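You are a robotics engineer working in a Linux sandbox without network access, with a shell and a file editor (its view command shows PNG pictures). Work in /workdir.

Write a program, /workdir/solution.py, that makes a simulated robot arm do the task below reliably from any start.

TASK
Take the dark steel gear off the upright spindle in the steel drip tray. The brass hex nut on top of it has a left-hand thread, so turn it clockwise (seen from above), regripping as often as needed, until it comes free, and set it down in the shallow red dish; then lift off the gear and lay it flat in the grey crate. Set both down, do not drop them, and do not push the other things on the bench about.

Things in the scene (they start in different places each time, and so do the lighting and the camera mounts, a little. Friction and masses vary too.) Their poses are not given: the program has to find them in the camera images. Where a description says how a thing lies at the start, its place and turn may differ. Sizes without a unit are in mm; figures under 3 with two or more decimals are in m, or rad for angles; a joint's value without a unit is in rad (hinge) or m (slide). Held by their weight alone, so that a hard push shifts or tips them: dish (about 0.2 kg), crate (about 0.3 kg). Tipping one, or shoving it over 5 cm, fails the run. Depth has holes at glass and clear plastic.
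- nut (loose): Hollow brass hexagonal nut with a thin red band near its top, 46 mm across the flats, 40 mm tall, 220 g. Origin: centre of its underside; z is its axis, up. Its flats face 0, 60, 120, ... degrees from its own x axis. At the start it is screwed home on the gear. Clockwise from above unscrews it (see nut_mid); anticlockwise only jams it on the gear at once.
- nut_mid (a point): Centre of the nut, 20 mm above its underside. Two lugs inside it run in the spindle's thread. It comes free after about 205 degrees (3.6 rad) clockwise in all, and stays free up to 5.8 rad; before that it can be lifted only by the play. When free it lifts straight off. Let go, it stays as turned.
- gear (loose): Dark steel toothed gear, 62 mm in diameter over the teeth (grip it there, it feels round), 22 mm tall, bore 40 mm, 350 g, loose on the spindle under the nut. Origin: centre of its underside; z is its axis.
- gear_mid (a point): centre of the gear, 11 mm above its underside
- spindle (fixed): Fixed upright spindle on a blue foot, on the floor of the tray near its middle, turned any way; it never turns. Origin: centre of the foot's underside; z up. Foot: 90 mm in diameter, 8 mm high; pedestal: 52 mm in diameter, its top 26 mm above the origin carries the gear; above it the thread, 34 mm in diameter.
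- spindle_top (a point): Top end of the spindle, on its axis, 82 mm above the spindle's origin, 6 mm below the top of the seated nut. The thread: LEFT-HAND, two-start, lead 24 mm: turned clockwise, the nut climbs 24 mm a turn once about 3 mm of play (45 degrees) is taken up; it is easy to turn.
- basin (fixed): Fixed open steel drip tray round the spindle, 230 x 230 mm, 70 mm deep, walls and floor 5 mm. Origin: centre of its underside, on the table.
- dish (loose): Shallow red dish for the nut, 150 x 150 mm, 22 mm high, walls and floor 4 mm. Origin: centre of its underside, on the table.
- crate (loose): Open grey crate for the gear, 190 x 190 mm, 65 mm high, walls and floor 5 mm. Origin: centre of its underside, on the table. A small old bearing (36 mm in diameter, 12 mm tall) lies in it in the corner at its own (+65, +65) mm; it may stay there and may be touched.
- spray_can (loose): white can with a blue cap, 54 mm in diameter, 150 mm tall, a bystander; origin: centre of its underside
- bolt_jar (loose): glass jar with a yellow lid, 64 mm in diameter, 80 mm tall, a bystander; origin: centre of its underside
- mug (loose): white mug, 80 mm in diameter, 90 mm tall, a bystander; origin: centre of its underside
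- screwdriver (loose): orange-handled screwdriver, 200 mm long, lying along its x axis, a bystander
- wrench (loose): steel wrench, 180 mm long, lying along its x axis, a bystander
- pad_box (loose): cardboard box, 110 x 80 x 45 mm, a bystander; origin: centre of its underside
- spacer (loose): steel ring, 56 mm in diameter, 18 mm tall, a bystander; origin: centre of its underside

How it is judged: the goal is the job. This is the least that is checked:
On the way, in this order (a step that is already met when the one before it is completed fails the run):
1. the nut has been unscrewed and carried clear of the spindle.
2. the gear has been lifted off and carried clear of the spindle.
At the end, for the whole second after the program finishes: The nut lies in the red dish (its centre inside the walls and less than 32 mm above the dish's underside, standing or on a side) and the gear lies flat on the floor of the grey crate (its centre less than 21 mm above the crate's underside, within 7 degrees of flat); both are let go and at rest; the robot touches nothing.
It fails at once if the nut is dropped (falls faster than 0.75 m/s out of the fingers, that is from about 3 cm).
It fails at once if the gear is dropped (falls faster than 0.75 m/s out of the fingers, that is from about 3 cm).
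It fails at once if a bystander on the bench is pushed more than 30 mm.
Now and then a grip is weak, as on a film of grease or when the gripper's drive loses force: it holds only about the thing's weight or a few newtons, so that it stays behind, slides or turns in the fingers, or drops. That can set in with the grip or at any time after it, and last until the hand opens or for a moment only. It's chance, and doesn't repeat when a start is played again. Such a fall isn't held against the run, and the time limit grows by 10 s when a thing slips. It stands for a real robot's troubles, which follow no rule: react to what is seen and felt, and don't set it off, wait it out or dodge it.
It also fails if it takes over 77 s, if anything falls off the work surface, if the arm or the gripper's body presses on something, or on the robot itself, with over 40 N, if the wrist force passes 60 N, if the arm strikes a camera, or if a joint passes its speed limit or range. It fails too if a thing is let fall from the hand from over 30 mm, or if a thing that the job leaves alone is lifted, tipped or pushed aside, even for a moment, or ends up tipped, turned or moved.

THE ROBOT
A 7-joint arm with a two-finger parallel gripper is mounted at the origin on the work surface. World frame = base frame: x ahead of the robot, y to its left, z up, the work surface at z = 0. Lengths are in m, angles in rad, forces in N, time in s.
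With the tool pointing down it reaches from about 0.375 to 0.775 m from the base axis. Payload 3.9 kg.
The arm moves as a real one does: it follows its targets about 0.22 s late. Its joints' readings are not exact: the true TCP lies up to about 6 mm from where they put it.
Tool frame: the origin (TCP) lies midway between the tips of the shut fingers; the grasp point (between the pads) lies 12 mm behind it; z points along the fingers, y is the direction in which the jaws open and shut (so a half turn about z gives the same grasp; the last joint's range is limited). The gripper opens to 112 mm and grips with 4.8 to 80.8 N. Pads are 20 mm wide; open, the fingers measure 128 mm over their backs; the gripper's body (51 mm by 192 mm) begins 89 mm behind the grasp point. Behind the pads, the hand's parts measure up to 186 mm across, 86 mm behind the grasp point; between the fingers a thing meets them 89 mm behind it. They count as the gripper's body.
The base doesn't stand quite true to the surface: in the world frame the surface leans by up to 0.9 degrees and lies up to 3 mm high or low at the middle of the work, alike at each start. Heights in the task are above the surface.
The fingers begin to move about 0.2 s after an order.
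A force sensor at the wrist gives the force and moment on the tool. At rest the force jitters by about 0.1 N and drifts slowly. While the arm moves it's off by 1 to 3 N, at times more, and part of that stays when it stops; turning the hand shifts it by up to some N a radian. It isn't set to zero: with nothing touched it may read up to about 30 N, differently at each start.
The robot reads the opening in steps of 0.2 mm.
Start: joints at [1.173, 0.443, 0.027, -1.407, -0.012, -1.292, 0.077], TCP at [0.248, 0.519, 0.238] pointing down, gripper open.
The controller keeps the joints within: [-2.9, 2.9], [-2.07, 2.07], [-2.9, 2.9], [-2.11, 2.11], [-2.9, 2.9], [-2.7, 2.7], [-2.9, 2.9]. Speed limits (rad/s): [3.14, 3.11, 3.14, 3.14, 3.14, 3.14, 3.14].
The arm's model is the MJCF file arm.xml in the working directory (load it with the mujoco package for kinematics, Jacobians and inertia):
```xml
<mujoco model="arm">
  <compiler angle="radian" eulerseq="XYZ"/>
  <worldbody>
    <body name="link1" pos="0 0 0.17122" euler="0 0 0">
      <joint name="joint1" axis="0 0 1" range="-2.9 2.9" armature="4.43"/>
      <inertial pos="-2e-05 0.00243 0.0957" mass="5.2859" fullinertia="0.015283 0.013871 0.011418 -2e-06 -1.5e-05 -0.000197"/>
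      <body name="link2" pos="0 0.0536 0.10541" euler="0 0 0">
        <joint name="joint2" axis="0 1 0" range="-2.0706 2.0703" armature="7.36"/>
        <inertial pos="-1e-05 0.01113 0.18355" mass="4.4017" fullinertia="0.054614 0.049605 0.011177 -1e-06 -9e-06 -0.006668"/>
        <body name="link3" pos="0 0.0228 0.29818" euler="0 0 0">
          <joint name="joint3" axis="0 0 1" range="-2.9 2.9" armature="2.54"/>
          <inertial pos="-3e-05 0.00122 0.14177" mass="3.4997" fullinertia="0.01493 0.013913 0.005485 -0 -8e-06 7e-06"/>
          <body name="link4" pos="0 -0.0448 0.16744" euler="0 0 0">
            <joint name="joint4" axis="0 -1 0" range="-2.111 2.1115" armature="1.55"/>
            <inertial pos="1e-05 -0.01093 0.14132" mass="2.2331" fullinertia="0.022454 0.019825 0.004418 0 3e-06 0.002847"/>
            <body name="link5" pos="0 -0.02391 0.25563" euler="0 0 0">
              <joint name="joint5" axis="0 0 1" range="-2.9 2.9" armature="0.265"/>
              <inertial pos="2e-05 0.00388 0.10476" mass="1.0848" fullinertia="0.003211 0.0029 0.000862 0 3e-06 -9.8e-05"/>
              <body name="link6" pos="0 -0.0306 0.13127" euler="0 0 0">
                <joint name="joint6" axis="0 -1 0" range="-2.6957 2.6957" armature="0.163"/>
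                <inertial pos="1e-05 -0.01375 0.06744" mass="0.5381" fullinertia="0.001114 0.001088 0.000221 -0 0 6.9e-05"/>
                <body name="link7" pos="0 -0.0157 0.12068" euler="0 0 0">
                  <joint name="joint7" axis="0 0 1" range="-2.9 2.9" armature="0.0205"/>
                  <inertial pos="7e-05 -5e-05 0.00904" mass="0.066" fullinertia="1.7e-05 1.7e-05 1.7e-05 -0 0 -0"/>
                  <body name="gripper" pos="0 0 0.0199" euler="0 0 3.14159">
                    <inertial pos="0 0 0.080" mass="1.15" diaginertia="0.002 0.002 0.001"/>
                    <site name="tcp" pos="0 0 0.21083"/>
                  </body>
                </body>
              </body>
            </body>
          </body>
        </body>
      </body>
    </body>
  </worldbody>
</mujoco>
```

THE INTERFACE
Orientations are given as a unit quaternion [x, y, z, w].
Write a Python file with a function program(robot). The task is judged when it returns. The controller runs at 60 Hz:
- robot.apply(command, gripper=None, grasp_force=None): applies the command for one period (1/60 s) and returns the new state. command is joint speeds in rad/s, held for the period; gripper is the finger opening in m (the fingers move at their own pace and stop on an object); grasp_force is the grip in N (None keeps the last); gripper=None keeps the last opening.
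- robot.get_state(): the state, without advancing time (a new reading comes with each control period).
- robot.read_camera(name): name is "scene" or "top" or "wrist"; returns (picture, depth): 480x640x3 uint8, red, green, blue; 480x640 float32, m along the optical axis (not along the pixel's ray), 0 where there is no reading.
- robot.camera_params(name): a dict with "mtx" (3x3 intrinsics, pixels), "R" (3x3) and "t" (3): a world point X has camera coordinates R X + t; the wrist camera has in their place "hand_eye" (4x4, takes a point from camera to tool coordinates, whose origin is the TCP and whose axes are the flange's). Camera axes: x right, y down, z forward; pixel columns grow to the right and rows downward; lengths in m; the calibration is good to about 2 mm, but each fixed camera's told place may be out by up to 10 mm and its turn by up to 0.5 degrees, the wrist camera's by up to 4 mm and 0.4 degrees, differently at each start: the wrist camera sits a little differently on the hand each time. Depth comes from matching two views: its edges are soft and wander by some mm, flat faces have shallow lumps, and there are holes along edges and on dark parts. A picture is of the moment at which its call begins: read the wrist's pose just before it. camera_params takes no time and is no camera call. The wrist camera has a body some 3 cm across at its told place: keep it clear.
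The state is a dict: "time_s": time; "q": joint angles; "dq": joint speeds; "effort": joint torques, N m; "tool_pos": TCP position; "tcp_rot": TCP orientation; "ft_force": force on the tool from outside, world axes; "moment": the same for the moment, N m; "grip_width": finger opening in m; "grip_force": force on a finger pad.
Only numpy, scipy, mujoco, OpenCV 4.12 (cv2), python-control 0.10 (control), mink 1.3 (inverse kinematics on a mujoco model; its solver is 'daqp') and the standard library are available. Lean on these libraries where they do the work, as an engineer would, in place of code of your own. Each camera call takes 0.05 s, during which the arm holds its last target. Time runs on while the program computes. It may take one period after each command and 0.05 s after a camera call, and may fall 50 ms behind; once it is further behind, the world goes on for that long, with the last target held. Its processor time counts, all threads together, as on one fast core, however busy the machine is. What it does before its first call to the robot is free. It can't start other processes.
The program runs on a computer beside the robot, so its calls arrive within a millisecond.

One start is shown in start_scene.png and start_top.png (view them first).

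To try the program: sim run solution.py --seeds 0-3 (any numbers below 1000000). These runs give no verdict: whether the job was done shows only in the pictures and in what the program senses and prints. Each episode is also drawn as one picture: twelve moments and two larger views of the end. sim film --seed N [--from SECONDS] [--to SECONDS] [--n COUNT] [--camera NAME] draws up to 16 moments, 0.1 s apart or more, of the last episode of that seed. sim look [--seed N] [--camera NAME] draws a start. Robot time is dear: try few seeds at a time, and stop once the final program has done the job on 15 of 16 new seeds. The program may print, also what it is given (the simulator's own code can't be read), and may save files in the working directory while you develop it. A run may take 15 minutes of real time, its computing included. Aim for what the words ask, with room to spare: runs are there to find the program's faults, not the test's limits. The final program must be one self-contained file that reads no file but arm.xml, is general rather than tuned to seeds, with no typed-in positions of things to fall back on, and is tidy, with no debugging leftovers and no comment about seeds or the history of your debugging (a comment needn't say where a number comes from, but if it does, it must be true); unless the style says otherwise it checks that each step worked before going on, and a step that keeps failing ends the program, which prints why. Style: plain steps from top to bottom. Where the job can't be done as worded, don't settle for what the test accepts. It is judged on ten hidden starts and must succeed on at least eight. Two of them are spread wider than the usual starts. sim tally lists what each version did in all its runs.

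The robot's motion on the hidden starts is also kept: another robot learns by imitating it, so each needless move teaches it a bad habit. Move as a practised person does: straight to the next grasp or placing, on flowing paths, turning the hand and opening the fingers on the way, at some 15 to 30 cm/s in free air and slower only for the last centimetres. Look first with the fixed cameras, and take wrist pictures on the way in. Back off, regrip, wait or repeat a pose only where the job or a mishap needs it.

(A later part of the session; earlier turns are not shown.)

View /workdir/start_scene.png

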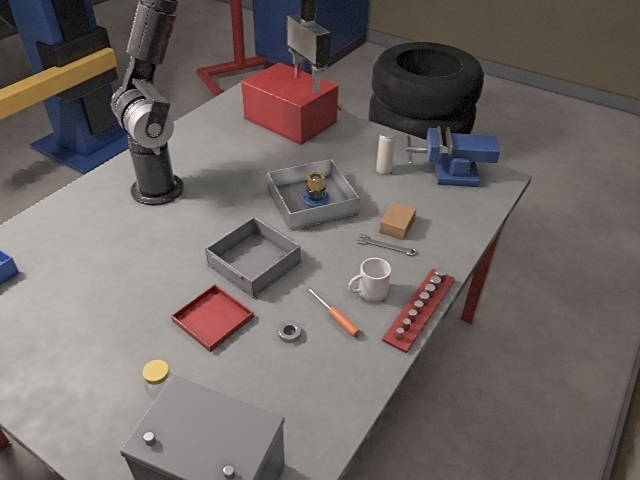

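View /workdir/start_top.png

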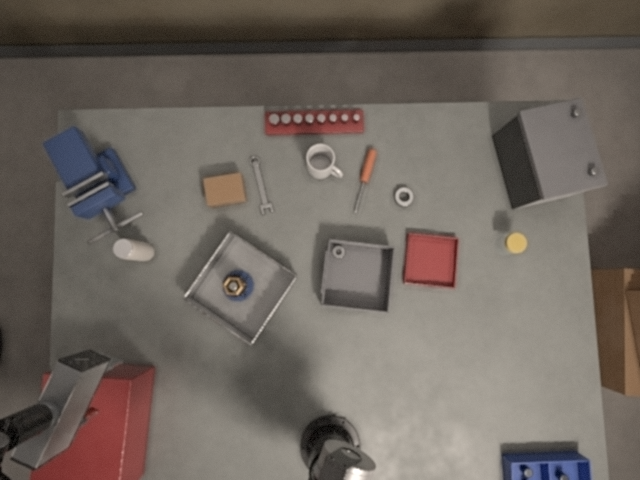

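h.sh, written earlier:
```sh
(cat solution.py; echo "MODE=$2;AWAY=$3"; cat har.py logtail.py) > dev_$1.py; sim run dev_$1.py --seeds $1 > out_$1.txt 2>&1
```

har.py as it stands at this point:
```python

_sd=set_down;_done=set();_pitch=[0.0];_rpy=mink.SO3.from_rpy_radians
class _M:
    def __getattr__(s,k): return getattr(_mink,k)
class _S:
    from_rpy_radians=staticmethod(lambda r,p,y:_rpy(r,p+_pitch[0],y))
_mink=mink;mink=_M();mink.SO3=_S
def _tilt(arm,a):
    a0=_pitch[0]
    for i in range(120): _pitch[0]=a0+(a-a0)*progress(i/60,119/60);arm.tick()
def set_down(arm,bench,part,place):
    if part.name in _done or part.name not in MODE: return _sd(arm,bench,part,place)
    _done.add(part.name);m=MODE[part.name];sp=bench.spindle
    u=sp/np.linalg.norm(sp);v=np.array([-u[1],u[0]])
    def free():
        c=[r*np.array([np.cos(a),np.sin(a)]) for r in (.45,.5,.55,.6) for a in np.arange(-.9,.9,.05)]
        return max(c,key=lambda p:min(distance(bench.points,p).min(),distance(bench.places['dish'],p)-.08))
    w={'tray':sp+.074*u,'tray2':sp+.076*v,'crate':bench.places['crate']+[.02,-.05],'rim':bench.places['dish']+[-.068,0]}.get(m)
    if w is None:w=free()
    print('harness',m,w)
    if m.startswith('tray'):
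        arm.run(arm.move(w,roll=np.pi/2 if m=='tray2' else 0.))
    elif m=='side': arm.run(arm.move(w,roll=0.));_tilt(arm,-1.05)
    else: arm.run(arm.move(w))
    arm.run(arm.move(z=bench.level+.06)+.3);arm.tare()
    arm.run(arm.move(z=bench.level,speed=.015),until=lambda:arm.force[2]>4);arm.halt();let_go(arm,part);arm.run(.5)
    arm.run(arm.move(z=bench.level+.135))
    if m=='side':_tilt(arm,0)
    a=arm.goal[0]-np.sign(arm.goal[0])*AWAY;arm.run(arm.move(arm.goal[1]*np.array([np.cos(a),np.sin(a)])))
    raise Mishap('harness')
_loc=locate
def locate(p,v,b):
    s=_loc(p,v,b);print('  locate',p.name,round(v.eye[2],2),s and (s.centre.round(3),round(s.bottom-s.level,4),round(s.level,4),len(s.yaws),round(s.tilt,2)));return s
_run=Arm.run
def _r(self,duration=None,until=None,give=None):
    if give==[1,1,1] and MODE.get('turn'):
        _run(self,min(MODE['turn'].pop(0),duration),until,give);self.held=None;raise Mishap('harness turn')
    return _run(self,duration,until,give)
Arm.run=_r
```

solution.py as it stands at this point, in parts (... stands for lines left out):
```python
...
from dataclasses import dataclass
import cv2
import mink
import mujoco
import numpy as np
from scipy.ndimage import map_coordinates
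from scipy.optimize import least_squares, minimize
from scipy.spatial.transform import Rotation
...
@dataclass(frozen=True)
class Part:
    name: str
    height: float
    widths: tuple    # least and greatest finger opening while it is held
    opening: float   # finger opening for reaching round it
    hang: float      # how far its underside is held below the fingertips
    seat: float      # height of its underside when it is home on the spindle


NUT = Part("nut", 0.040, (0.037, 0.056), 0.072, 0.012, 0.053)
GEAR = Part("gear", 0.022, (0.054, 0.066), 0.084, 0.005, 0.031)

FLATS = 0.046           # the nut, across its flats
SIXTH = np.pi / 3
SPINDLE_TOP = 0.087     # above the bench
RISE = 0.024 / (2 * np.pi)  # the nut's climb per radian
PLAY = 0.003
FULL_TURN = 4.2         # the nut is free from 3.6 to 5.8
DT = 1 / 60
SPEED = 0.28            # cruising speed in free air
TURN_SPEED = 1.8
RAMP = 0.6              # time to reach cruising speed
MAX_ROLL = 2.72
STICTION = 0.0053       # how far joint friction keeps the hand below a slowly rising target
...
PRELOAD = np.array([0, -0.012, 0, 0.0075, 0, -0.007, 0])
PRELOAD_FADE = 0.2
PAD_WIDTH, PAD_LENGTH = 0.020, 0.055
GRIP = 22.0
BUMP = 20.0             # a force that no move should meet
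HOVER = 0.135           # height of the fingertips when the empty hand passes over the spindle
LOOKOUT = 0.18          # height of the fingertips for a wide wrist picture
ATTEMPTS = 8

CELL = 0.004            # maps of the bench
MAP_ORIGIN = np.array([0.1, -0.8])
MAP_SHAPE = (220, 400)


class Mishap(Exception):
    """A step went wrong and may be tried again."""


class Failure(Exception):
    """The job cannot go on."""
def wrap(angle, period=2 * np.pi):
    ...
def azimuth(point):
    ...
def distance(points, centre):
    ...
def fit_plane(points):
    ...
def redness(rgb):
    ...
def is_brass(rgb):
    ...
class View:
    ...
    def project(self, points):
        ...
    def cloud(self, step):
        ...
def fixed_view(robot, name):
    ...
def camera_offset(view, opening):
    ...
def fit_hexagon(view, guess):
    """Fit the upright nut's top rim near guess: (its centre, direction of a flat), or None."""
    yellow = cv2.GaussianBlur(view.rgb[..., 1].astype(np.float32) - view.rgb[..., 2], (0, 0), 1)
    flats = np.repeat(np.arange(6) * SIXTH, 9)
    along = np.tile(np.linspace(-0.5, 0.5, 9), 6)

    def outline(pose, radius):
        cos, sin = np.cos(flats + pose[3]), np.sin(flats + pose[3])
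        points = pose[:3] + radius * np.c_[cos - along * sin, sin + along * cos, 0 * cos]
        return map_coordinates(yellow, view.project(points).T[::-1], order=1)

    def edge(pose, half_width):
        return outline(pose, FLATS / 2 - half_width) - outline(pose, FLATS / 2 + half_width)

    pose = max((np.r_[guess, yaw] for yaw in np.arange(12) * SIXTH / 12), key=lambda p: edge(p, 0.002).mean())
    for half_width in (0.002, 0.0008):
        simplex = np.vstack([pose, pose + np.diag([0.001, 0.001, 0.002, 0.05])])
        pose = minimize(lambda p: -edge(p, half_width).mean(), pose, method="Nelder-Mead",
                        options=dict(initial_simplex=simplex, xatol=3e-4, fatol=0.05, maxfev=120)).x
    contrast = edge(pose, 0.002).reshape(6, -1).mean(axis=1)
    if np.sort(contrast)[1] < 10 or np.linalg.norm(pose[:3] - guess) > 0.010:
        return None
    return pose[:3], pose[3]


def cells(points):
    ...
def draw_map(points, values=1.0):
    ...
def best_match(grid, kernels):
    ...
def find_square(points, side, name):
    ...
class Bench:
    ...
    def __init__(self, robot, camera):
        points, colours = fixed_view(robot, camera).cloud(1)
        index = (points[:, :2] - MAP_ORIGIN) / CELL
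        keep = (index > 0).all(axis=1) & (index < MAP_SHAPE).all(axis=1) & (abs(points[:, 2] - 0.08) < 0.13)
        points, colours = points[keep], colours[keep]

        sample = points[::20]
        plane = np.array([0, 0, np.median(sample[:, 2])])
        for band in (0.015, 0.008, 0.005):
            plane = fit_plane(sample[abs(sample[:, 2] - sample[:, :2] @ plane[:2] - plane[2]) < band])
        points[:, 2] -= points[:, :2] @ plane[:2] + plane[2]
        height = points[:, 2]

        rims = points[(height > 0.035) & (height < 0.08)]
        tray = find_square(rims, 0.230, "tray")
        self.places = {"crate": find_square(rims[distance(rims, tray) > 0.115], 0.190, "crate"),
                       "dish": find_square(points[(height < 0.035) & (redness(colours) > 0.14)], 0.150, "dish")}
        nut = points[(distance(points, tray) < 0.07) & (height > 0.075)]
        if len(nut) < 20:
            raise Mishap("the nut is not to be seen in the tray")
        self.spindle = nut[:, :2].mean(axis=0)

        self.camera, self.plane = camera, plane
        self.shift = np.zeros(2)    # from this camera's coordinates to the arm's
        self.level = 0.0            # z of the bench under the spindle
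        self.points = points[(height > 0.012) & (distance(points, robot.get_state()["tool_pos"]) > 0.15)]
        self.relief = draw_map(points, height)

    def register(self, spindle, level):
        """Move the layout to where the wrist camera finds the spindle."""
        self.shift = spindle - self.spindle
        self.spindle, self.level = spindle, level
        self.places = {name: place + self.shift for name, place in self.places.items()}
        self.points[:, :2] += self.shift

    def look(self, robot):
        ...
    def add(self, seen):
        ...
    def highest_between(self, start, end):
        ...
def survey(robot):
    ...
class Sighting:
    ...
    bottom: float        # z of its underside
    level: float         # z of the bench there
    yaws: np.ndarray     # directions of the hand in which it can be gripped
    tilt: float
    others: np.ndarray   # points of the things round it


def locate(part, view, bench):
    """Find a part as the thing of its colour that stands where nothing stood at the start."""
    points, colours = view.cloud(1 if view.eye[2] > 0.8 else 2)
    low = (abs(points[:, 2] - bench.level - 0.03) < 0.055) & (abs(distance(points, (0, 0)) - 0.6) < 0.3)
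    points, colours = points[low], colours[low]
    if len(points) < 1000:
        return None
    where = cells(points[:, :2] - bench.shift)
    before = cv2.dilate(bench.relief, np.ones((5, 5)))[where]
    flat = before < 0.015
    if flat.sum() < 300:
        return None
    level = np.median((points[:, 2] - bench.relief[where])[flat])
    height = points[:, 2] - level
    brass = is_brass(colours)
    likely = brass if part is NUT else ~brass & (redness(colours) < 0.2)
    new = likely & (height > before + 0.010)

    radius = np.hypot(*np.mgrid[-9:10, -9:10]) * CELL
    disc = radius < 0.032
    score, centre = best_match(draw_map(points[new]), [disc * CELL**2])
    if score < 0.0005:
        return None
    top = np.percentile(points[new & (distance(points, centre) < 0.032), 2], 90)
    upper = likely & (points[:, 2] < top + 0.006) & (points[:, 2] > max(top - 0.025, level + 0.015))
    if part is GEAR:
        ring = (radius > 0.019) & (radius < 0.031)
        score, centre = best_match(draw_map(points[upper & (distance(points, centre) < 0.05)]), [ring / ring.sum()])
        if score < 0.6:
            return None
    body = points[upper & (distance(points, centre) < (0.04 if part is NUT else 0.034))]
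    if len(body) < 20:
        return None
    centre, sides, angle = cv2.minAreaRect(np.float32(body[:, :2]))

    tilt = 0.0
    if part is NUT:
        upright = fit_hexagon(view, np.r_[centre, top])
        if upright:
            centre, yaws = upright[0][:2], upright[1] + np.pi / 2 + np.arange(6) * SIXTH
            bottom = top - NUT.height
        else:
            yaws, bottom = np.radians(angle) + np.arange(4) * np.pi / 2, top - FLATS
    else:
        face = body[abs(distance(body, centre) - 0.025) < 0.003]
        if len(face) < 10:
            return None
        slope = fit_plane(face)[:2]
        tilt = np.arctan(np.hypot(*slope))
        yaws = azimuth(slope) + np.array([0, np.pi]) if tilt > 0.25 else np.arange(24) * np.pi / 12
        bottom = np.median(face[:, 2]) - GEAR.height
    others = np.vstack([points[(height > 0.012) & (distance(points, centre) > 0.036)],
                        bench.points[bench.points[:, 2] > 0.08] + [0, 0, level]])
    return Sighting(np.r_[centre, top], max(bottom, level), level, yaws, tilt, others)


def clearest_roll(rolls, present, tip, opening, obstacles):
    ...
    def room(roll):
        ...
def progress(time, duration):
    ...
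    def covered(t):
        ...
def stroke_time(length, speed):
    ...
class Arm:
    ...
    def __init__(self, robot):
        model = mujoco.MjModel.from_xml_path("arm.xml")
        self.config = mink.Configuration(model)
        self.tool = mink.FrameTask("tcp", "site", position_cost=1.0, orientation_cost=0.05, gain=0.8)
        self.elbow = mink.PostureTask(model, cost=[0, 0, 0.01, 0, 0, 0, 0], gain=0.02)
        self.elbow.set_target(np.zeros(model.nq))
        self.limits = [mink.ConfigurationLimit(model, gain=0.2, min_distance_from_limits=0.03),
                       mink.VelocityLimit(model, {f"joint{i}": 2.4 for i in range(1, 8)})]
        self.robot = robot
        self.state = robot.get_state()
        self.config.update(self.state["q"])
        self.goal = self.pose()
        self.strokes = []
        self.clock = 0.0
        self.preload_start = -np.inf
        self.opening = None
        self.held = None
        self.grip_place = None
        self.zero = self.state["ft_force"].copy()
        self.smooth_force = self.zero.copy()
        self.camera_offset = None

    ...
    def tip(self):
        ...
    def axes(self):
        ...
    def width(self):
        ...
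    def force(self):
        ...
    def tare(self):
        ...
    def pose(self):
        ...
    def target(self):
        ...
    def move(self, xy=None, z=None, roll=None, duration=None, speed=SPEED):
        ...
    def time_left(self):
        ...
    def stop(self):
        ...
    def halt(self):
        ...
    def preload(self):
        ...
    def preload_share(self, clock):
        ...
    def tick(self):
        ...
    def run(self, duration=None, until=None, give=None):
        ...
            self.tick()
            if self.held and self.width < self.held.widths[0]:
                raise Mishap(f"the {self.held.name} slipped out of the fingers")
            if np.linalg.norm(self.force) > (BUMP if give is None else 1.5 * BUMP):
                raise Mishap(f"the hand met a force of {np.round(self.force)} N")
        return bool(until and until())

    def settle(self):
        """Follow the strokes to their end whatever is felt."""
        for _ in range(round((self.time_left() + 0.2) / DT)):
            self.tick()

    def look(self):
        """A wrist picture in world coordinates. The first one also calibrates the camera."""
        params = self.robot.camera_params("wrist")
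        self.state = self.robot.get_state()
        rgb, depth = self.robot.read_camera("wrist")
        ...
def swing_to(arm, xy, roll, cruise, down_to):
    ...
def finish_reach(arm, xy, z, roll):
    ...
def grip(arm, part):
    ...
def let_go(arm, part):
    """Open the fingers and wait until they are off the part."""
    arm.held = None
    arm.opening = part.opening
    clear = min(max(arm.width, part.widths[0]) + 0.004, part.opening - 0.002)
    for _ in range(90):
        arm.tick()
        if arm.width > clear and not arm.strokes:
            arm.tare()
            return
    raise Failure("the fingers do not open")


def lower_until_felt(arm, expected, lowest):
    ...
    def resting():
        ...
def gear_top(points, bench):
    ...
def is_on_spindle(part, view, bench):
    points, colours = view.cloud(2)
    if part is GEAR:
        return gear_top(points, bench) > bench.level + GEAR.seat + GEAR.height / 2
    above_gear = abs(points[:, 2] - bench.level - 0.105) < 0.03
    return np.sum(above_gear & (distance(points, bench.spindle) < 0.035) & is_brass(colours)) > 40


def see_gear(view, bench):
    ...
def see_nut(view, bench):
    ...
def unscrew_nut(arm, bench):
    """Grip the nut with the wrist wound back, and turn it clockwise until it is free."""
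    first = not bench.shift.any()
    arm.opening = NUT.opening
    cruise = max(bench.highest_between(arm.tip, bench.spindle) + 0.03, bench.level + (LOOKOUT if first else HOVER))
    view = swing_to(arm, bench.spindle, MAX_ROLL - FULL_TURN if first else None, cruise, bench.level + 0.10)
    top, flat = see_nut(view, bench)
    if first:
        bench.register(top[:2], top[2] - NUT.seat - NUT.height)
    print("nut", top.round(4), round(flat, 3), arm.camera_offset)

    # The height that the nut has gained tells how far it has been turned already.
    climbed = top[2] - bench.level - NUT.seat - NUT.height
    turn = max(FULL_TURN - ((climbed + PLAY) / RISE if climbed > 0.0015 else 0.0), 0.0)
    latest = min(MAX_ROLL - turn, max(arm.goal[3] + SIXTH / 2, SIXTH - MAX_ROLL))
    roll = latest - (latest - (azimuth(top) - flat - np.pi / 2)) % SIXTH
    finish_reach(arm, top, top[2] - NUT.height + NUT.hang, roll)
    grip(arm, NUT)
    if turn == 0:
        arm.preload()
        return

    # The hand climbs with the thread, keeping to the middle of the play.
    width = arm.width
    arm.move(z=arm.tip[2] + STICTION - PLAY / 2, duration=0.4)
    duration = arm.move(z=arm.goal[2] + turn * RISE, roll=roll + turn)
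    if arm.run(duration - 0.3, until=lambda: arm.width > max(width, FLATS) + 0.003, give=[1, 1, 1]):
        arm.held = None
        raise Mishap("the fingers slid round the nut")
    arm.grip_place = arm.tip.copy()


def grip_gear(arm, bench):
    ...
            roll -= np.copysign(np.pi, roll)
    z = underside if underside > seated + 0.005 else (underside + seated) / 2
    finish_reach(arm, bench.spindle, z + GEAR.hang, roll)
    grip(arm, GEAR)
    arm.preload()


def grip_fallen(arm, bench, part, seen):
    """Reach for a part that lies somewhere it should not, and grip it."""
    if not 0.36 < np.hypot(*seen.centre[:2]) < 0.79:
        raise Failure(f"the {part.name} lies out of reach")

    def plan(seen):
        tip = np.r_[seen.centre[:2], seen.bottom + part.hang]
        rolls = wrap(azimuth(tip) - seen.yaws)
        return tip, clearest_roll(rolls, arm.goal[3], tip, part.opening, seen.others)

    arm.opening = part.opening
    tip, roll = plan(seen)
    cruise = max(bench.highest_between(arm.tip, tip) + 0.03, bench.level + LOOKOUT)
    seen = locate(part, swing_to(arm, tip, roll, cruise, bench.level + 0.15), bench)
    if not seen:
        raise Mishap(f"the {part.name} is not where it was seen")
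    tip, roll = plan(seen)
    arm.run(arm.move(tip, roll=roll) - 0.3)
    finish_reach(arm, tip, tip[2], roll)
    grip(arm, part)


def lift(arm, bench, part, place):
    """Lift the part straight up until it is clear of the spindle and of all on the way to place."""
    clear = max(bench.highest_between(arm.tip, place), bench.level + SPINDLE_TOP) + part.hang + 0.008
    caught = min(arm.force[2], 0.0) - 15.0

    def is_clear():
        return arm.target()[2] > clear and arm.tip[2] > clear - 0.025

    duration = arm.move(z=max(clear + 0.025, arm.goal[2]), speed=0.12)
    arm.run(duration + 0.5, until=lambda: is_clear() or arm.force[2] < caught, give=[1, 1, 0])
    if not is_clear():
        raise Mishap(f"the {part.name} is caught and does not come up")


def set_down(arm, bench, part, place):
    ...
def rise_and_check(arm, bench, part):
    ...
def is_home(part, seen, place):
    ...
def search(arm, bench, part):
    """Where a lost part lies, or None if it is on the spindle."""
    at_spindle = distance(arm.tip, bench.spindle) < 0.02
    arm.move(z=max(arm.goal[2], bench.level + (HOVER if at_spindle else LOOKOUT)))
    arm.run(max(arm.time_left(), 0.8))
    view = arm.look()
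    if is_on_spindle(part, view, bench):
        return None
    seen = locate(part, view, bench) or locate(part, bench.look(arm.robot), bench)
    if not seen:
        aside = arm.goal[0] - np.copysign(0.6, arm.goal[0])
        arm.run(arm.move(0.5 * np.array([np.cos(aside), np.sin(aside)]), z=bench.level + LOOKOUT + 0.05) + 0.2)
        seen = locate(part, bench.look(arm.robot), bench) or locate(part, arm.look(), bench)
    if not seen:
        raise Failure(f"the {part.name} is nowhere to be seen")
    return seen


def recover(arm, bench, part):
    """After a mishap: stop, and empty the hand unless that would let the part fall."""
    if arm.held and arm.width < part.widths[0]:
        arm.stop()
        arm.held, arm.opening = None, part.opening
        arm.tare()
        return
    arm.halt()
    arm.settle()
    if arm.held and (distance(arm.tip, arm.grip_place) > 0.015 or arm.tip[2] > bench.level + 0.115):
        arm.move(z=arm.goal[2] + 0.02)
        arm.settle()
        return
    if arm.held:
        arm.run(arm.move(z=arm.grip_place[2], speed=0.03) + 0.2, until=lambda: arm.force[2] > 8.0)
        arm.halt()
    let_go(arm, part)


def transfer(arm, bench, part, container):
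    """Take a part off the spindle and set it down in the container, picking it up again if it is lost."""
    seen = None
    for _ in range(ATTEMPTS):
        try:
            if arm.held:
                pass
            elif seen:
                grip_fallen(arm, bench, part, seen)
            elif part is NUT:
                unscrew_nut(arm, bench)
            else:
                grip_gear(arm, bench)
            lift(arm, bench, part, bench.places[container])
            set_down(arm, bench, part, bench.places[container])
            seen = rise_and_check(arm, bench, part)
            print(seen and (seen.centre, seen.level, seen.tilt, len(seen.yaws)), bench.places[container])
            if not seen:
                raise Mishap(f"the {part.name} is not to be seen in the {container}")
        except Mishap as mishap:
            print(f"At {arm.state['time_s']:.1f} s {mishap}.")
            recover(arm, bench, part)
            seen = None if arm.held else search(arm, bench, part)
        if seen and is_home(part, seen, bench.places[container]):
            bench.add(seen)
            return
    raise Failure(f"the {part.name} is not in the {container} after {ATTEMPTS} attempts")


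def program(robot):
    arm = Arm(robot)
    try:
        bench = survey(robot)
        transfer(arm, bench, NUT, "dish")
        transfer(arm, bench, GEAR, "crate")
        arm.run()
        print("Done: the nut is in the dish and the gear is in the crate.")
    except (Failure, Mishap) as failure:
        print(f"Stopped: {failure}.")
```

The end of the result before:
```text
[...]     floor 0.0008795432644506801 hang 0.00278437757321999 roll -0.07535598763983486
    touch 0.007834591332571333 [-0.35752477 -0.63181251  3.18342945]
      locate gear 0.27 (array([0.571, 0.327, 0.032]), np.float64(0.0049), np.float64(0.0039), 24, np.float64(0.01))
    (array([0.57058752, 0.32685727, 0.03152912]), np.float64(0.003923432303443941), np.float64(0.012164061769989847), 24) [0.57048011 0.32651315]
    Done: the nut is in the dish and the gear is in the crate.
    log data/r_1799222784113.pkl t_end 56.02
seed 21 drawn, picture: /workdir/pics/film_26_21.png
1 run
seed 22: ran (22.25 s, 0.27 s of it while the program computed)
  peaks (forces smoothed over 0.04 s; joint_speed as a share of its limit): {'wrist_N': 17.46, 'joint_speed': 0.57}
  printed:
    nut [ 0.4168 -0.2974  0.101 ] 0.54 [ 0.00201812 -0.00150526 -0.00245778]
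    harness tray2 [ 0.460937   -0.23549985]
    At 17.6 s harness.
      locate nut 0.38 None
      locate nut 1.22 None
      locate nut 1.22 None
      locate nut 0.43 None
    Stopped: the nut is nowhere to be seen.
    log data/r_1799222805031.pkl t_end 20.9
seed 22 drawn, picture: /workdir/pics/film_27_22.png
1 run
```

```bash
cd /workdir; cat > p10.py <<'E'
import pickle,sys,cv2,numpy as np
L,C=pickle.load(open(sys.argv[1],'rb'));ims=[c[3][0][...,::-1] for c in C[int(sys.argv[2]):][:6]]
ims=(ims+[0*ims[0]]*6)[:6];cv2.imwrite('pics/e.png',np.vstack([np.hstack(ims[:3]),np.hstack(ims[3:])]))
E
python p10.py data/r_1799222805031.pkl 0
```

View /workdir/pics/e.png

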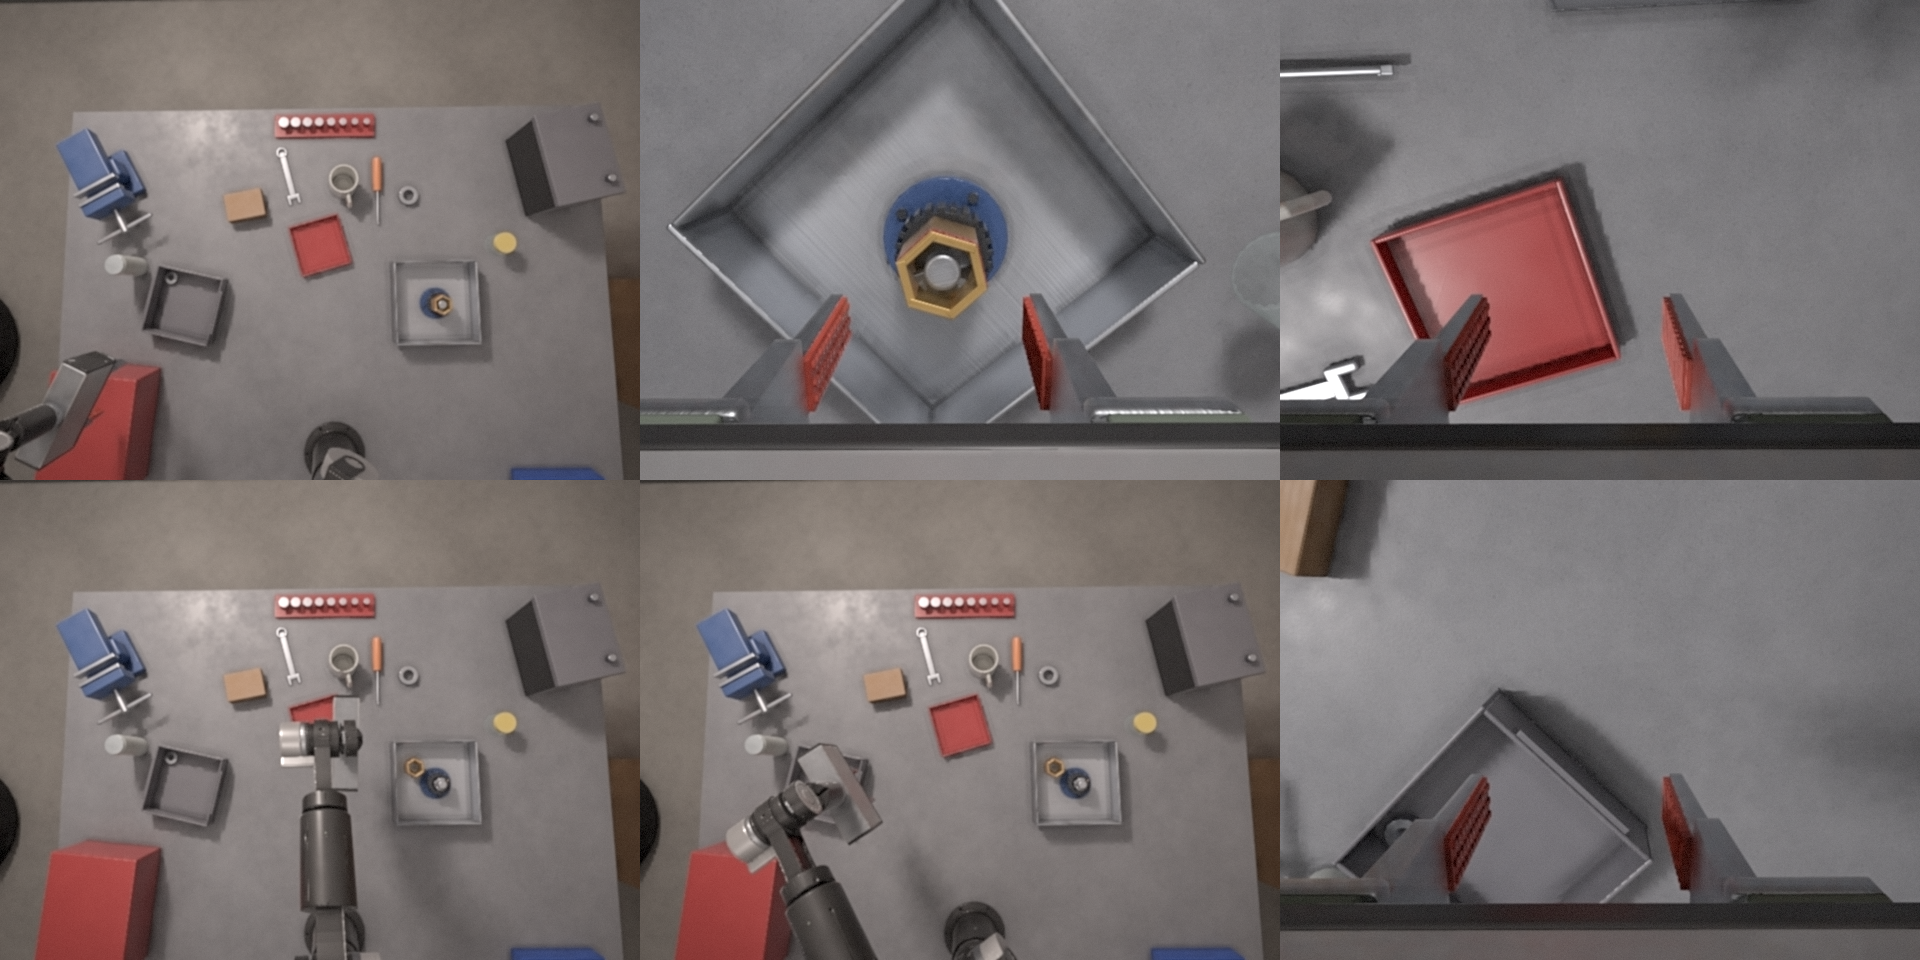

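```bash
cd /workdir; cat > p11.py <<'E'
import pickle,sys
src=open('solution.py').read()
src=src.replace("    if score < 0.0005:","    print('score',score,centre,level,likely.sum(),new.sum())\n    if score < 0.0005:").replace("    if len(body) < 20:","    print('body',len(body),top)\n    if len(body) < 20:")
exec(src)
L,C=pickle.load(open(sys.argv[1],'rb'))
class R:
    i=0
    def camera_params(s,n):return C[s.i][2]
    def read_camera(s,n):return C[s.i][3]
    def get_state(s):return C[s.i][1]
r=R();b=Bench(r,'top');b.register(np.array([.4168,-.2974]),.008);r.i=3
v=b.look(r);print(locate(NUT,v,b) is not None);print(locate(GEAR,v,b) is not None)
P,c=v.cloud(1);m=distance(P,[.461,-.2355])<.027;print(m.sum(),is_brass(c[m]).sum(),np.percentile(P[m,2]-.008,[10,50,90]),np.percentile(cv2.dilate(b.relief,np.ones((5,5)))[cells(P[m,:2]-b.shift)],[10,50,90]))
E
python p11.py data/r_1799222805031.pkl
```

```text
score 0.000352 [ 0.452 -0.244] 0.007243601323763338 442 27
False
score 0.001872 [ 0.464 -0.24 ] 0.007243601323763338 115097 1456
body 222 0.042997884468383644
True
297 56 [0.00749749 0.02327816 0.03275084] [0.00462058 0.0088205  0.01143765]
```

```bash
cd /workdir; cat edh.py - > ed4.py <<'E'
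between("def locate(","    if part is GEAR:\n        ring",'''def spot(part, view, bench, least_area):
    """Roughly find a part as the thing of its colour that stands where nothing stood at the start.

    Returns its centre, z of its top, z of the bench and the low points with a mask of those that
    are of its colour; or None.
    """
    points, colours = view.cloud(1 if view.eye[2] > 0.8 else 2)
    low = (abs(points[:, 2] - bench.level - 0.03) < 0.055) & (abs(distance(points, (0, 0)) - 0.6) < 0.3)
    points, colours = points[low], colours[low]
    where = cells(points[:, :2] - bench.shift)
    before = cv2.dilate(bench.relief, np.ones((5, 5)))[where]
    flat = before < 0.015
    if flat.sum() < 300:
        return None
    level = np.median((points[:, 2] - bench.relief[where])[flat])
    likely = is_brass(colours) if part is NUT else ~is_brass(colours) & (redness(colours) < 0.2)
    new = points[likely & (points[:, 2] > level + before + 0.010)]
    area, centre = best_match(draw_map(new), [(KERNEL_RADIUS < 0.032) * CELL**2])
    if area < least_area:
        return None
    return centre, np.percentile(new[distance(new, centre) < 0.035, 2], 90), level, points, likely


def locate(part, view, bench):
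    """A Sighting of the part in a wrist picture, or None."""
    found = spot(part, view, bench, 0.0005)
    if not found:
        return None
    centre, top, level, points, likely = found
    upper = likely & (points[:, 2] < top + 0.006) & (points[:, 2] > max(top - 0.025, level + 0.015))
''')
rep("ring = (radius > 0.019) & (radius < 0.031)","ring = abs(KERNEL_RADIUS - 0.025) < 0.006")
rep("MAP_SHAPE = (220, 400)\n","MAP_SHAPE = (220, 400)\nKERNEL_RADIUS = np.hypot(*np.mgrid[-9:10, -9:10]) * CELL\n")
rep("points[(height > 0.012) & (distance(points, centre) > 0.036)]","points[(points[:, 2] > level + 0.012) & (distance(points, centre) > 0.036)]")
between("    arm.opening = part.opening\n    tip, roll = plan","def lift(",'''    arm.opening = part.opening
    tip, roll = plan(seen)
    if distance(arm.tip, tip) > 0.05:
        tip, roll = plan(look_closely(arm, bench, part, tip, roll))
    arm.run(arm.move(tip, roll=roll) - 0.3)
    arm.run(arm.move(z=tip[2], speed=0.12))
    grip(arm, part)
    arm.preload()


''')
rep("def grip_fallen(",'''def look_closely(arm, bench, part, xy, roll):
    """Move over the place where a fallen part was seen, and find it there with the wrist camera."""
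    cruise = max(bench.highest_between(arm.tip, xy) + 0.03, bench.level + LOOKOUT)
    seen = locate(part, swing_to(arm, xy, roll, cruise, bench.level + HOVER), bench)
    if not seen:
        raise Mishap(f"the {part.name} is not where it was seen")
    return seen


def grip_fallen(''')
between("    seen = locate(part, view, bench) or","def recover(",'''    seen = locate(part, view, bench)
    if seen:
        return seen
    found = spot(part, bench.look(arm.robot), bench, part.least_area)
    if not found:
        aside = arm.goal[0] - np.copysign(0.6, arm.goal[0])
        arm.run(arm.move(0.5 * np.array([np.cos(aside), np.sin(aside)]), z=bench.level + LOOKOUT + 0.05) + 0.2)
        found = spot(part, bench.look(arm.robot), bench, part.least_area)
    if not found:
        raise Failure(f"the {part.name} is nowhere to be seen")
    check_reach(part, found[0])
    return look_closely(arm, bench, part, found[0], None)


''')
rep('''    if not 0.36 < np.hypot(*seen.centre[:2]) < 0.79:
        raise Failure(f"the {part.name} lies out of reach")
''','''    check_reach(part, seen.centre)
''')
rep("def look_closely(",'''def check_reach(part, xy):
    if not 0.36 < np.hypot(*xy[:2]) < 0.79:
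        raise Failure(f"the {part.name} lies out of reach")


def look_closely(''')
rep("    seat: float      # height of its underside when it is home on the spindle\n","    seat: float      # height of its underside when it is home on the spindle\n    least_area: float  # of it that a fixed camera must see, in square metres\n")
rep("0.012, 0.053)","0.012, 0.053, 0.00012)");rep("0.005, 0.031)","0.005, 0.031, 0.0006)")
open('solution.py','w').write(s)
E
python ed4.py; sed -i 's/_tilt(arm,-1.05)/_tilt(arm,-1.27)/' har.py
sh h.sh 22 "dict(nut='tray2',gear='rim')" 0.45;sh h.sh 23 "dict(nut='side',turn=[2.4])" 0.1; cat out_2[23].txt
```

```text
seed 22: ran (58.1 s, 0.37 s of it while the program computed)
  peaks (forces smoothed over 0.04 s; joint_speed as a share of its limit): {'wrist_N': 22.46, 'joint_speed': 0.57}
  printed:
    nut [ 0.4168 -0.2974  0.1012] 0.539 [ 0.00195323 -0.00154068 -0.00251692]
    harness tray2 [ 0.46090774 -0.23549766]
    At 17.6 s harness.
      locate nut 0.38 None
      locate nut 0.37 (array([ 0.461, -0.236,  0.051]), np.float64(0.0055), np.float64(0.0055), 6, 0.0)
    At 23.2 s the nut slipped out of the fingers.
      locate nut 0.37 (array([ 0.462, -0.237,  0.051]), np.float64(0.0056), np.float64(0.0055), 6, 0.0)
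    floor 0.0007493131976490791 hang 0.013509742143185434 roll 1.5526814689762993
    touch 0.012751716265650286 [-0.5616432   0.23790308  4.36852745]
      locate nut 0.27 (array([0.591, 0.035, 0.049]), np.float64(0.0046), np.float64(0.0049), 6, 0.0)
    (array([0.59081559, 0.03451712, 0.04943456]), np.float64(0.004852633198302703), 0.0, 6) [0.59014392 0.03354689]
    gear [-0.00145705 -0.00131863] -0.0015151888414305023
    harness rim [0.52214392 0.03354689]
    At 45.9 s harness.
      locate gear 0.38 (array([0.529, 0.033, 0.052]), np.float64(0.0162), np.float64(0.0054), 2, np.float64(0.32))
      locate gear 0.37 (array([0.529, 0.036, 0.052]), np.float64(0.0145), np.float64(0.0045), 2, np.float64(0.39))
    floor 0.0009785439060022855 hang -0.001726256918578157 roll -0.25294975291104027
    touch 0.006191941046734543 [-1.36173012 -0.33079219  7.13548681]
      locate gear 0.27 (array([0.422, 0.424, 0.032]), np.float64(0.0049), np.float64(0.0039), 24, np.float64(0.01))
    (array([0.42220175, 0.42409286, 0.03152848]), np.float64(0.003900790214827754), np.float64(0.013721102313857989), 24) [0.42214392 0.42554689]
    Done: the nut is in the dish and the gear is in the crate.
    log data/r_1799222899560.pkl t_end 56.67
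seed 22 drawn, picture: /workdir/pics/film_28_22.png
1 run
seed 23: stopped at 19.16 s: the arm or the gripper's body pressed on something with over 40 N (gripper body/arm wrist3 on table_c0) (19.16 s, 0.23 s of it while the program computed)
  peaks (forces smoothed over 0.04 s; joint_speed as a share of its limit): {'wrist_N': 43.46, 'joint_speed': 0.75}
  printed:
    nut [0.4624 0.0478 0.0999] 0.1 [ 0.0014546  -0.00149493  0.00167158]
    At 6.7 s harness turn.
    nut [0.4608 0.0479 0.108 ] 0.893 [ 0.0014546  -0.00149493  0.00167158]
    harness side [ 0.27972449 -0.35249711]
seed 23 drawn, picture: /workdir/pics/film_29_23.png
1 run
```

```bash
cd /workdir; sed -i 's/_tilt(arm,-1.27)/_tilt(arm,-1.13)/; s/    arm.run(arm.move(z=bench.level,speed=.015)/    arm.run(arm.move(z=bench.level+(.032 if m=="side" else 0),speed=.015)/' har.py
sh h.sh 23 "dict(nut='side',turn=[3.0])" 0.05; cat out_23.txt; python p10.py $(grep -o 'data/r_.*pkl' out_23.txt) 1
```

View /workdir/pics/e.png

```text
seed 23: ran (46.33 s, 0.35 s of it while the program computed)
  peaks (forces smoothed over 0.04 s; joint_speed as a share of its limit): {'wrist_N': 14.27, 'joint_speed': 0.74}
  printed:
    nut [0.4624 0.0478 0.0999] 0.1 [ 0.0014546  -0.00149493  0.00167158]
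    At 7.0 s harness turn.
    nut [0.4612 0.0481 0.11  ] 0.482 [ 0.0014546  -0.00149493  0.00167158]
    harness side [ 0.27972449 -0.35249711]
    At 23.8 s harness.
      locate nut 0.37 (array([ 0.262, -0.363,  0.054]), np.float64(0.0014), np.float64(0.0064), 4, 0.0)
    floor 0.0012001002288406781 hang 0.006791840135699841 roll 0.5787515621068327
    touch 0.013268546222812545 [0.32586658 0.09932029 3.04025356]
      locate nut 0.26 (array([0.446, 0.417, 0.055]), np.float64(0.0052), np.float64(0.0036), 4, 0.0)
    (array([0.4459312 , 0.41658211, 0.05482764]), np.float64(0.0035985193558504824), 0.0, 4) [0.44449283 0.41430449]
    gear [-0.00105437 -0.00042354] -0.0016885660680622874
    floor 0.005223587573862515 hang 0.007281388993991332 roll 0.578036350359711
    touch 0.007162871560254101 [0.10597441 0.46761671 3.60014844]
      locate gear 0.26 (array([ 0.579, -0.339,  0.034]), np.float64(0.0047), np.float64(0.0071), 24, np.float64(0.01))
    (array([ 0.57903242, -0.3393358 ,  0.03449394]), np.float64(0.0071323244898601895), np.float64(0.012843898273555124), 24) [ 0.58049283 -0.34169551]
    Done: the nut is in the dish and the gear is in the crate.
    log data/r_1799222974968.pkl t_end 44.96
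seed 23 drawn, picture: /workdir/pics/film_30_23.png
1 run
```

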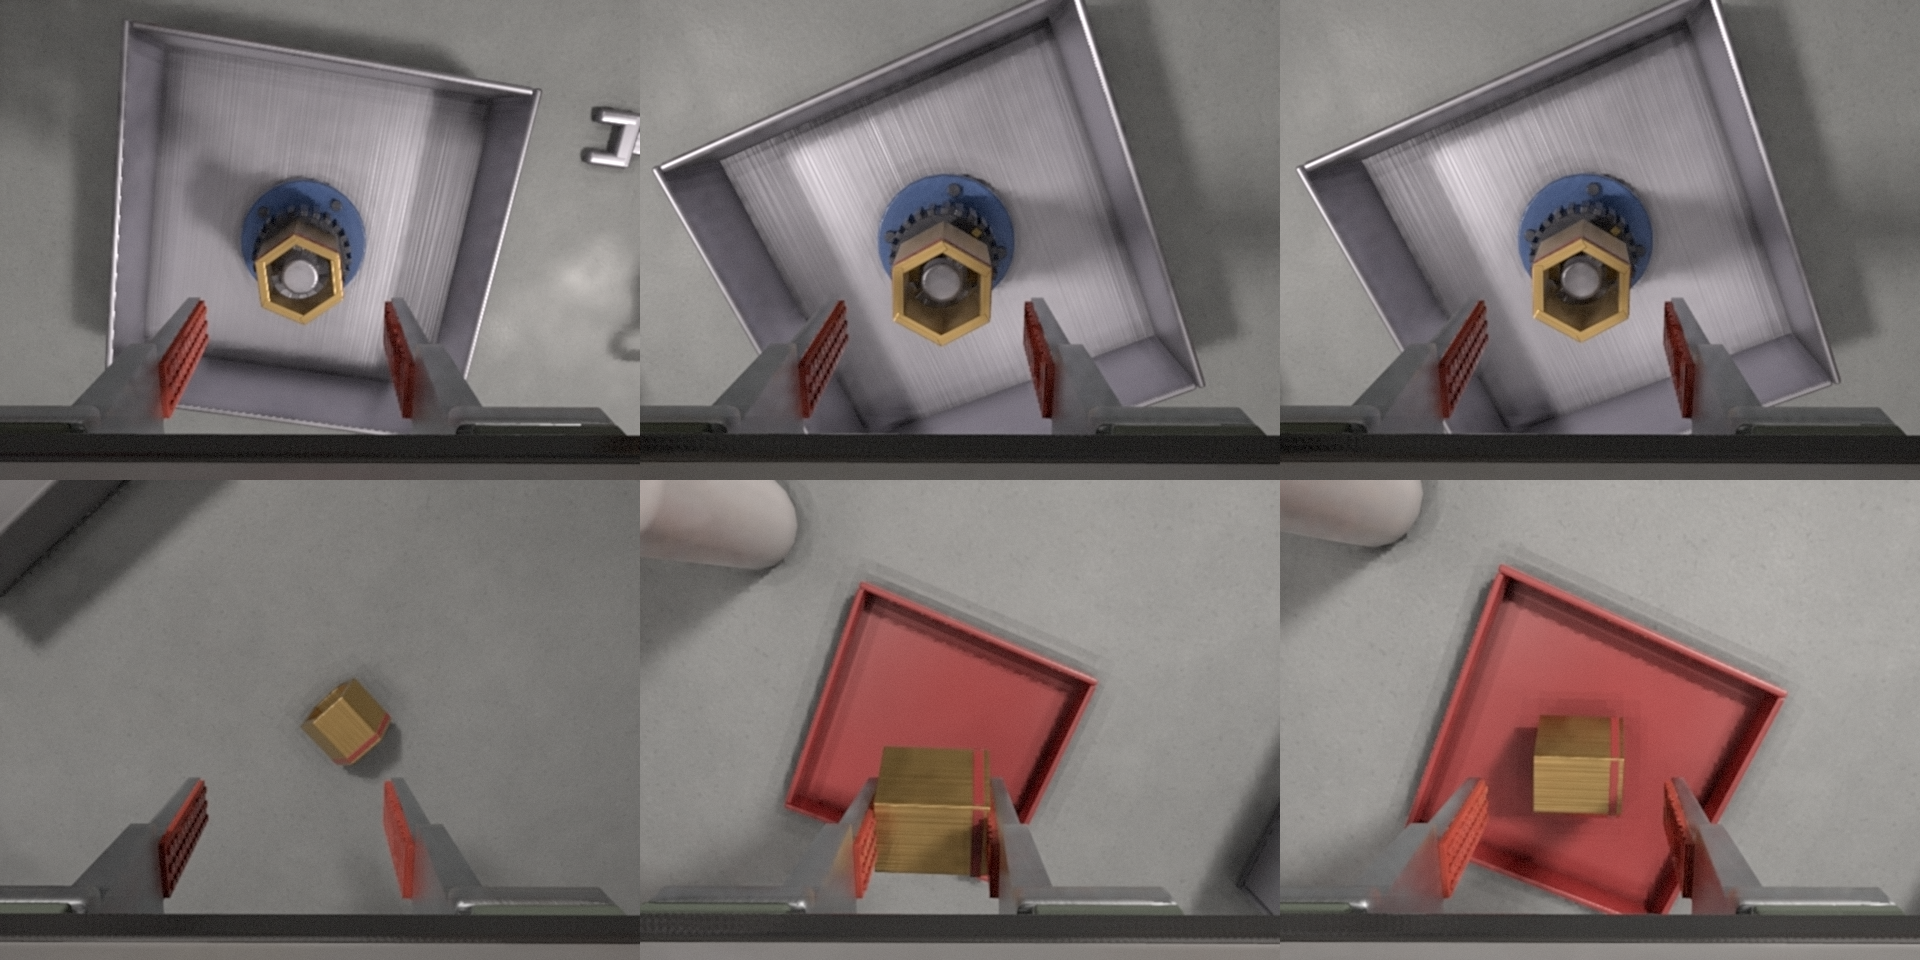

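```bash
cd /workdir; cat edh.py - > ed5.py <<'E'
import re
s=re.sub(r'\n *print\("(nut|gear|floor|touch)".*','',s)
rep("min_distance_from_limits=0.03","min_distance_from_limits=0.012")
rep("        self.shift = np.zeros(2) ","        self.registered = False\n        self.shift = np.zeros(2) ")
rep("        self.shift = spindle - self.spindle\n","        self.registered = True\n        self.shift = spindle - self.spindle\n")
rep("first = not bench.shift.any()","first = not bench.registered")
rep('''    def settle(self):
        """Follow the strokes to their end whatever is felt."""
        for _ in range(round((self.time_left() + 0.2) / DT)):
            self.tick()
''','''    def settle(self, until=None):
        """Follow the strokes to their end, or until a condition holds, without watching for mishaps."""
        for _ in range(round((self.time_left() + 0.2) / DT)):
            if until and until():
                return
            self.tick()
''')
rep("        arm.run(arm.move(z=arm.grip_place[2], speed=0.03) + 0.2, until=lambda: arm.force[2] > 8.0)\n","        arm.move(z=arm.grip_place[2], speed=0.02)\n        arm.settle(until=lambda: arm.force[2] > 6.0)\n")
rep("def lift(arm, bench, part, place):","def lift(arm, bench, part, place, pull):")
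rep('''of all on the way to place."""''','''of all on the way to place.

    The hand pulls no harder than pull.
    """''')
rep("min(arm.force[2], 0.0) - 15.0","min(arm.force[2], 0.0) - pull")
between("def transfer(","def program(",'''def transfer(arm, bench, part, container):
    """Take a part off the spindle and set it down in the container, picking it up again if it is lost."""
    for attempt in range(ATTEMPTS):
        try:
            if not arm.held:
                seen = search(arm, bench, part) if attempt else None
                if seen and is_home(part, seen, bench.places[container]):
                    return seen
                if seen:
                    grip_fallen(arm, bench, part, seen)
                elif part is NUT:
                    unscrew_nut(arm, bench)
                else:
                    grip_gear(arm, bench)
            place = bench.places[container]
            lift(arm, bench, part, place, pull=min(15.0 + 3.0 * attempt, 25.0))
            set_down(arm, bench, part, place)
            seen = rise_and_check(arm, bench, part)
            if seen and is_home(part, seen, place):
                return seen
            raise Mishap(f"the {part.name} is not seen to lie in the {container}")
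        except Mishap as mishap:
            print(f"At {arm.state['time_s']:.1f} s {mishap}.")
            recover(arm, bench, part)
    raise Failure(f"the {part.name} is not in the {container} after {ATTEMPTS} attempts")


''')
rep('''        transfer(arm, bench, NUT, "dish")
''','''        nut = transfer(arm, bench, NUT, "dish")
        bench.add(nut)
''')
rep("        arm.run()\n        print(\"Done","        arm.settle()\n        print(\"Done")
rep("except (Failure, Mishap) as failure","except Failure as failure")
open('solution.py','w').write(s)
E
python ed5.py; cat > p12.py <<'E'
import pickle,glob
src=open('solution.py').read().replace("    if np.sort(contrast)[1] < 10","    print(np.sort(contrast)[:2].round(),round(np.linalg.norm(pose[:3]-guess)*1e3,1),end=' ')\n    if np.sort(contrast)[1] < 10");exec(src)
for f in sorted(glob.glob('data/r_*'))[10:]:
    L,C=pickle.load(open(f,'rb'));n,s,p,(rgb,d)=C[1];H=p['hand_eye'];Rt=Rotation.from_quat(s['tcp_rot']).as_matrix()
    V=View(rgb,d,p['mtx'],Rt@H[:3,:3],s['tool_pos']+Rt@H[:3,3])
    class B:level=0;spindle=s['tool_pos'][:2]
    top,_=see_nut(V,B);P,c=V.cloud(2);m=(abs(distance(P,top)-.022)<.002)&(P[:,2]>top[2]-.004);c=c[m].astype(float)
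    print('brass',is_brass(c).mean().round(2),np.median((c[:,1]-c[:,2])/(c[:,1]+c[:,2]+10)).round(2),np.median(redness(c)).round(2),'r',np.hypot(*top[:2]).round(3))
s0=L[0][3]
class Fake:
    def get_state(s):return s0
    def apply(s,c,g,f):s.mx=max(s.mx,abs(c).max());return s0
for r,z in [(.44,.036),(.42,.065),(.42,.036),(.40,.065),(.40,.01),(.38,.01),(.76,.18),(.78,.065)]:
    F=Fake();F.mx=0;a=Arm(F);a.move([r,0],z=.18,roll=-1.5);a.settle();a.move(z=z);a.settle();a.move(roll=2.7);a.settle()
    T=a.config.get_transform_frame_to_world('tcp','site');print(r,z,((T.translation()-[r,0,z])*1e3).round(1),np.degrees(np.arccos(-T.rotation().as_matrix()[2,2])).round(1),a.config.q.round(2),round(F.mx,2))
E
python p12.py
```

```text
[40. 42.] 1.8 brass 0.96 0.19 0.1 r 0.443
[31. 33.] 2.7 brass 0.97 0.19 0.1 r 0.648
[44. 45.] 0.8 brass 0.77 0.15 0.08 r 0.701
[32. 39.] 2.8 brass 0.97 0.19 0.11 r 0.503
[40. 44.] 2.1 brass 0.97 0.17 0.09 r 0.589
[35. 43.] 1.4 brass 0.95 0.18 0.11 r 0.572
[37. 43.] 1.7 brass 0.96 0.17 0.1 r 0.526
[40. 44.] 2.1 brass 0.97 0.17 0.09 r 0.589
[32. 39.] 2.7 brass 0.99 0.19 0.11 r 0.503
[31. 33.] 2.7 brass 0.97 0.19 0.1 r 0.648
[36. 42.] 1.8 brass 0.97 0.18 0.1 r 0.526
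[45. 45.] 0.7 brass 0.76 0.15 0.08 r 0.701
[41. 41.] 1.2 brass 0.93 0.16 0.11 r 0.44
[39. 41.] 2.4 brass 0.98 0.21 0.12 r 0.537
[34. 41.] 2.2 brass 0.92 0.2 0.1 r 0.513
[34. 41.] 2.2 brass 0.94 0.2 0.1 r 0.513
[40. 42.] 2.4 brass 0.97 0.2 0.1 r 0.466
0.44 0.036 [ 0. -0.  0.] 0.0 [ 0.09  0.45 -0.01 -2.04  0.   -0.65  2.78] 1.8
0.42 0.065 [ 0. -0.  0.] 0.0 [ 0.1   0.37 -0.   -2.07  0.   -0.71  2.79] 1.8
0.42 0.036 [ 0. -0.  0.] 0.0 [ 0.1   0.43 -0.01 -2.09  0.   -0.63  2.79] 1.8
0.4 0.065 [0. 0. 0.] 0.0 [ 0.18  0.36 -0.1  -2.1   0.05 -0.69  2.74] 1.8
0.4 0.01 [0. 0. 0.] 0.0 [ 0.28  0.51 -0.23 -2.1   0.21 -0.55  2.59] 1.8
0.38 0.01 [0. 0. 0.] 0.1 [ 0.43  0.56 -0.43 -2.1   0.42 -0.57  2.4 ] 1.8
0.76 0.18 [0. 0. 0.] 0.0 [ 0.05  0.93 -0.   -0.7   0.   -1.51  2.75] 1.8
0.78 0.065 [0. 0. 0.] 0.0 [ 0.05  1.05 -0.   -0.76  0.   -1.33  2.75] 1.8
```

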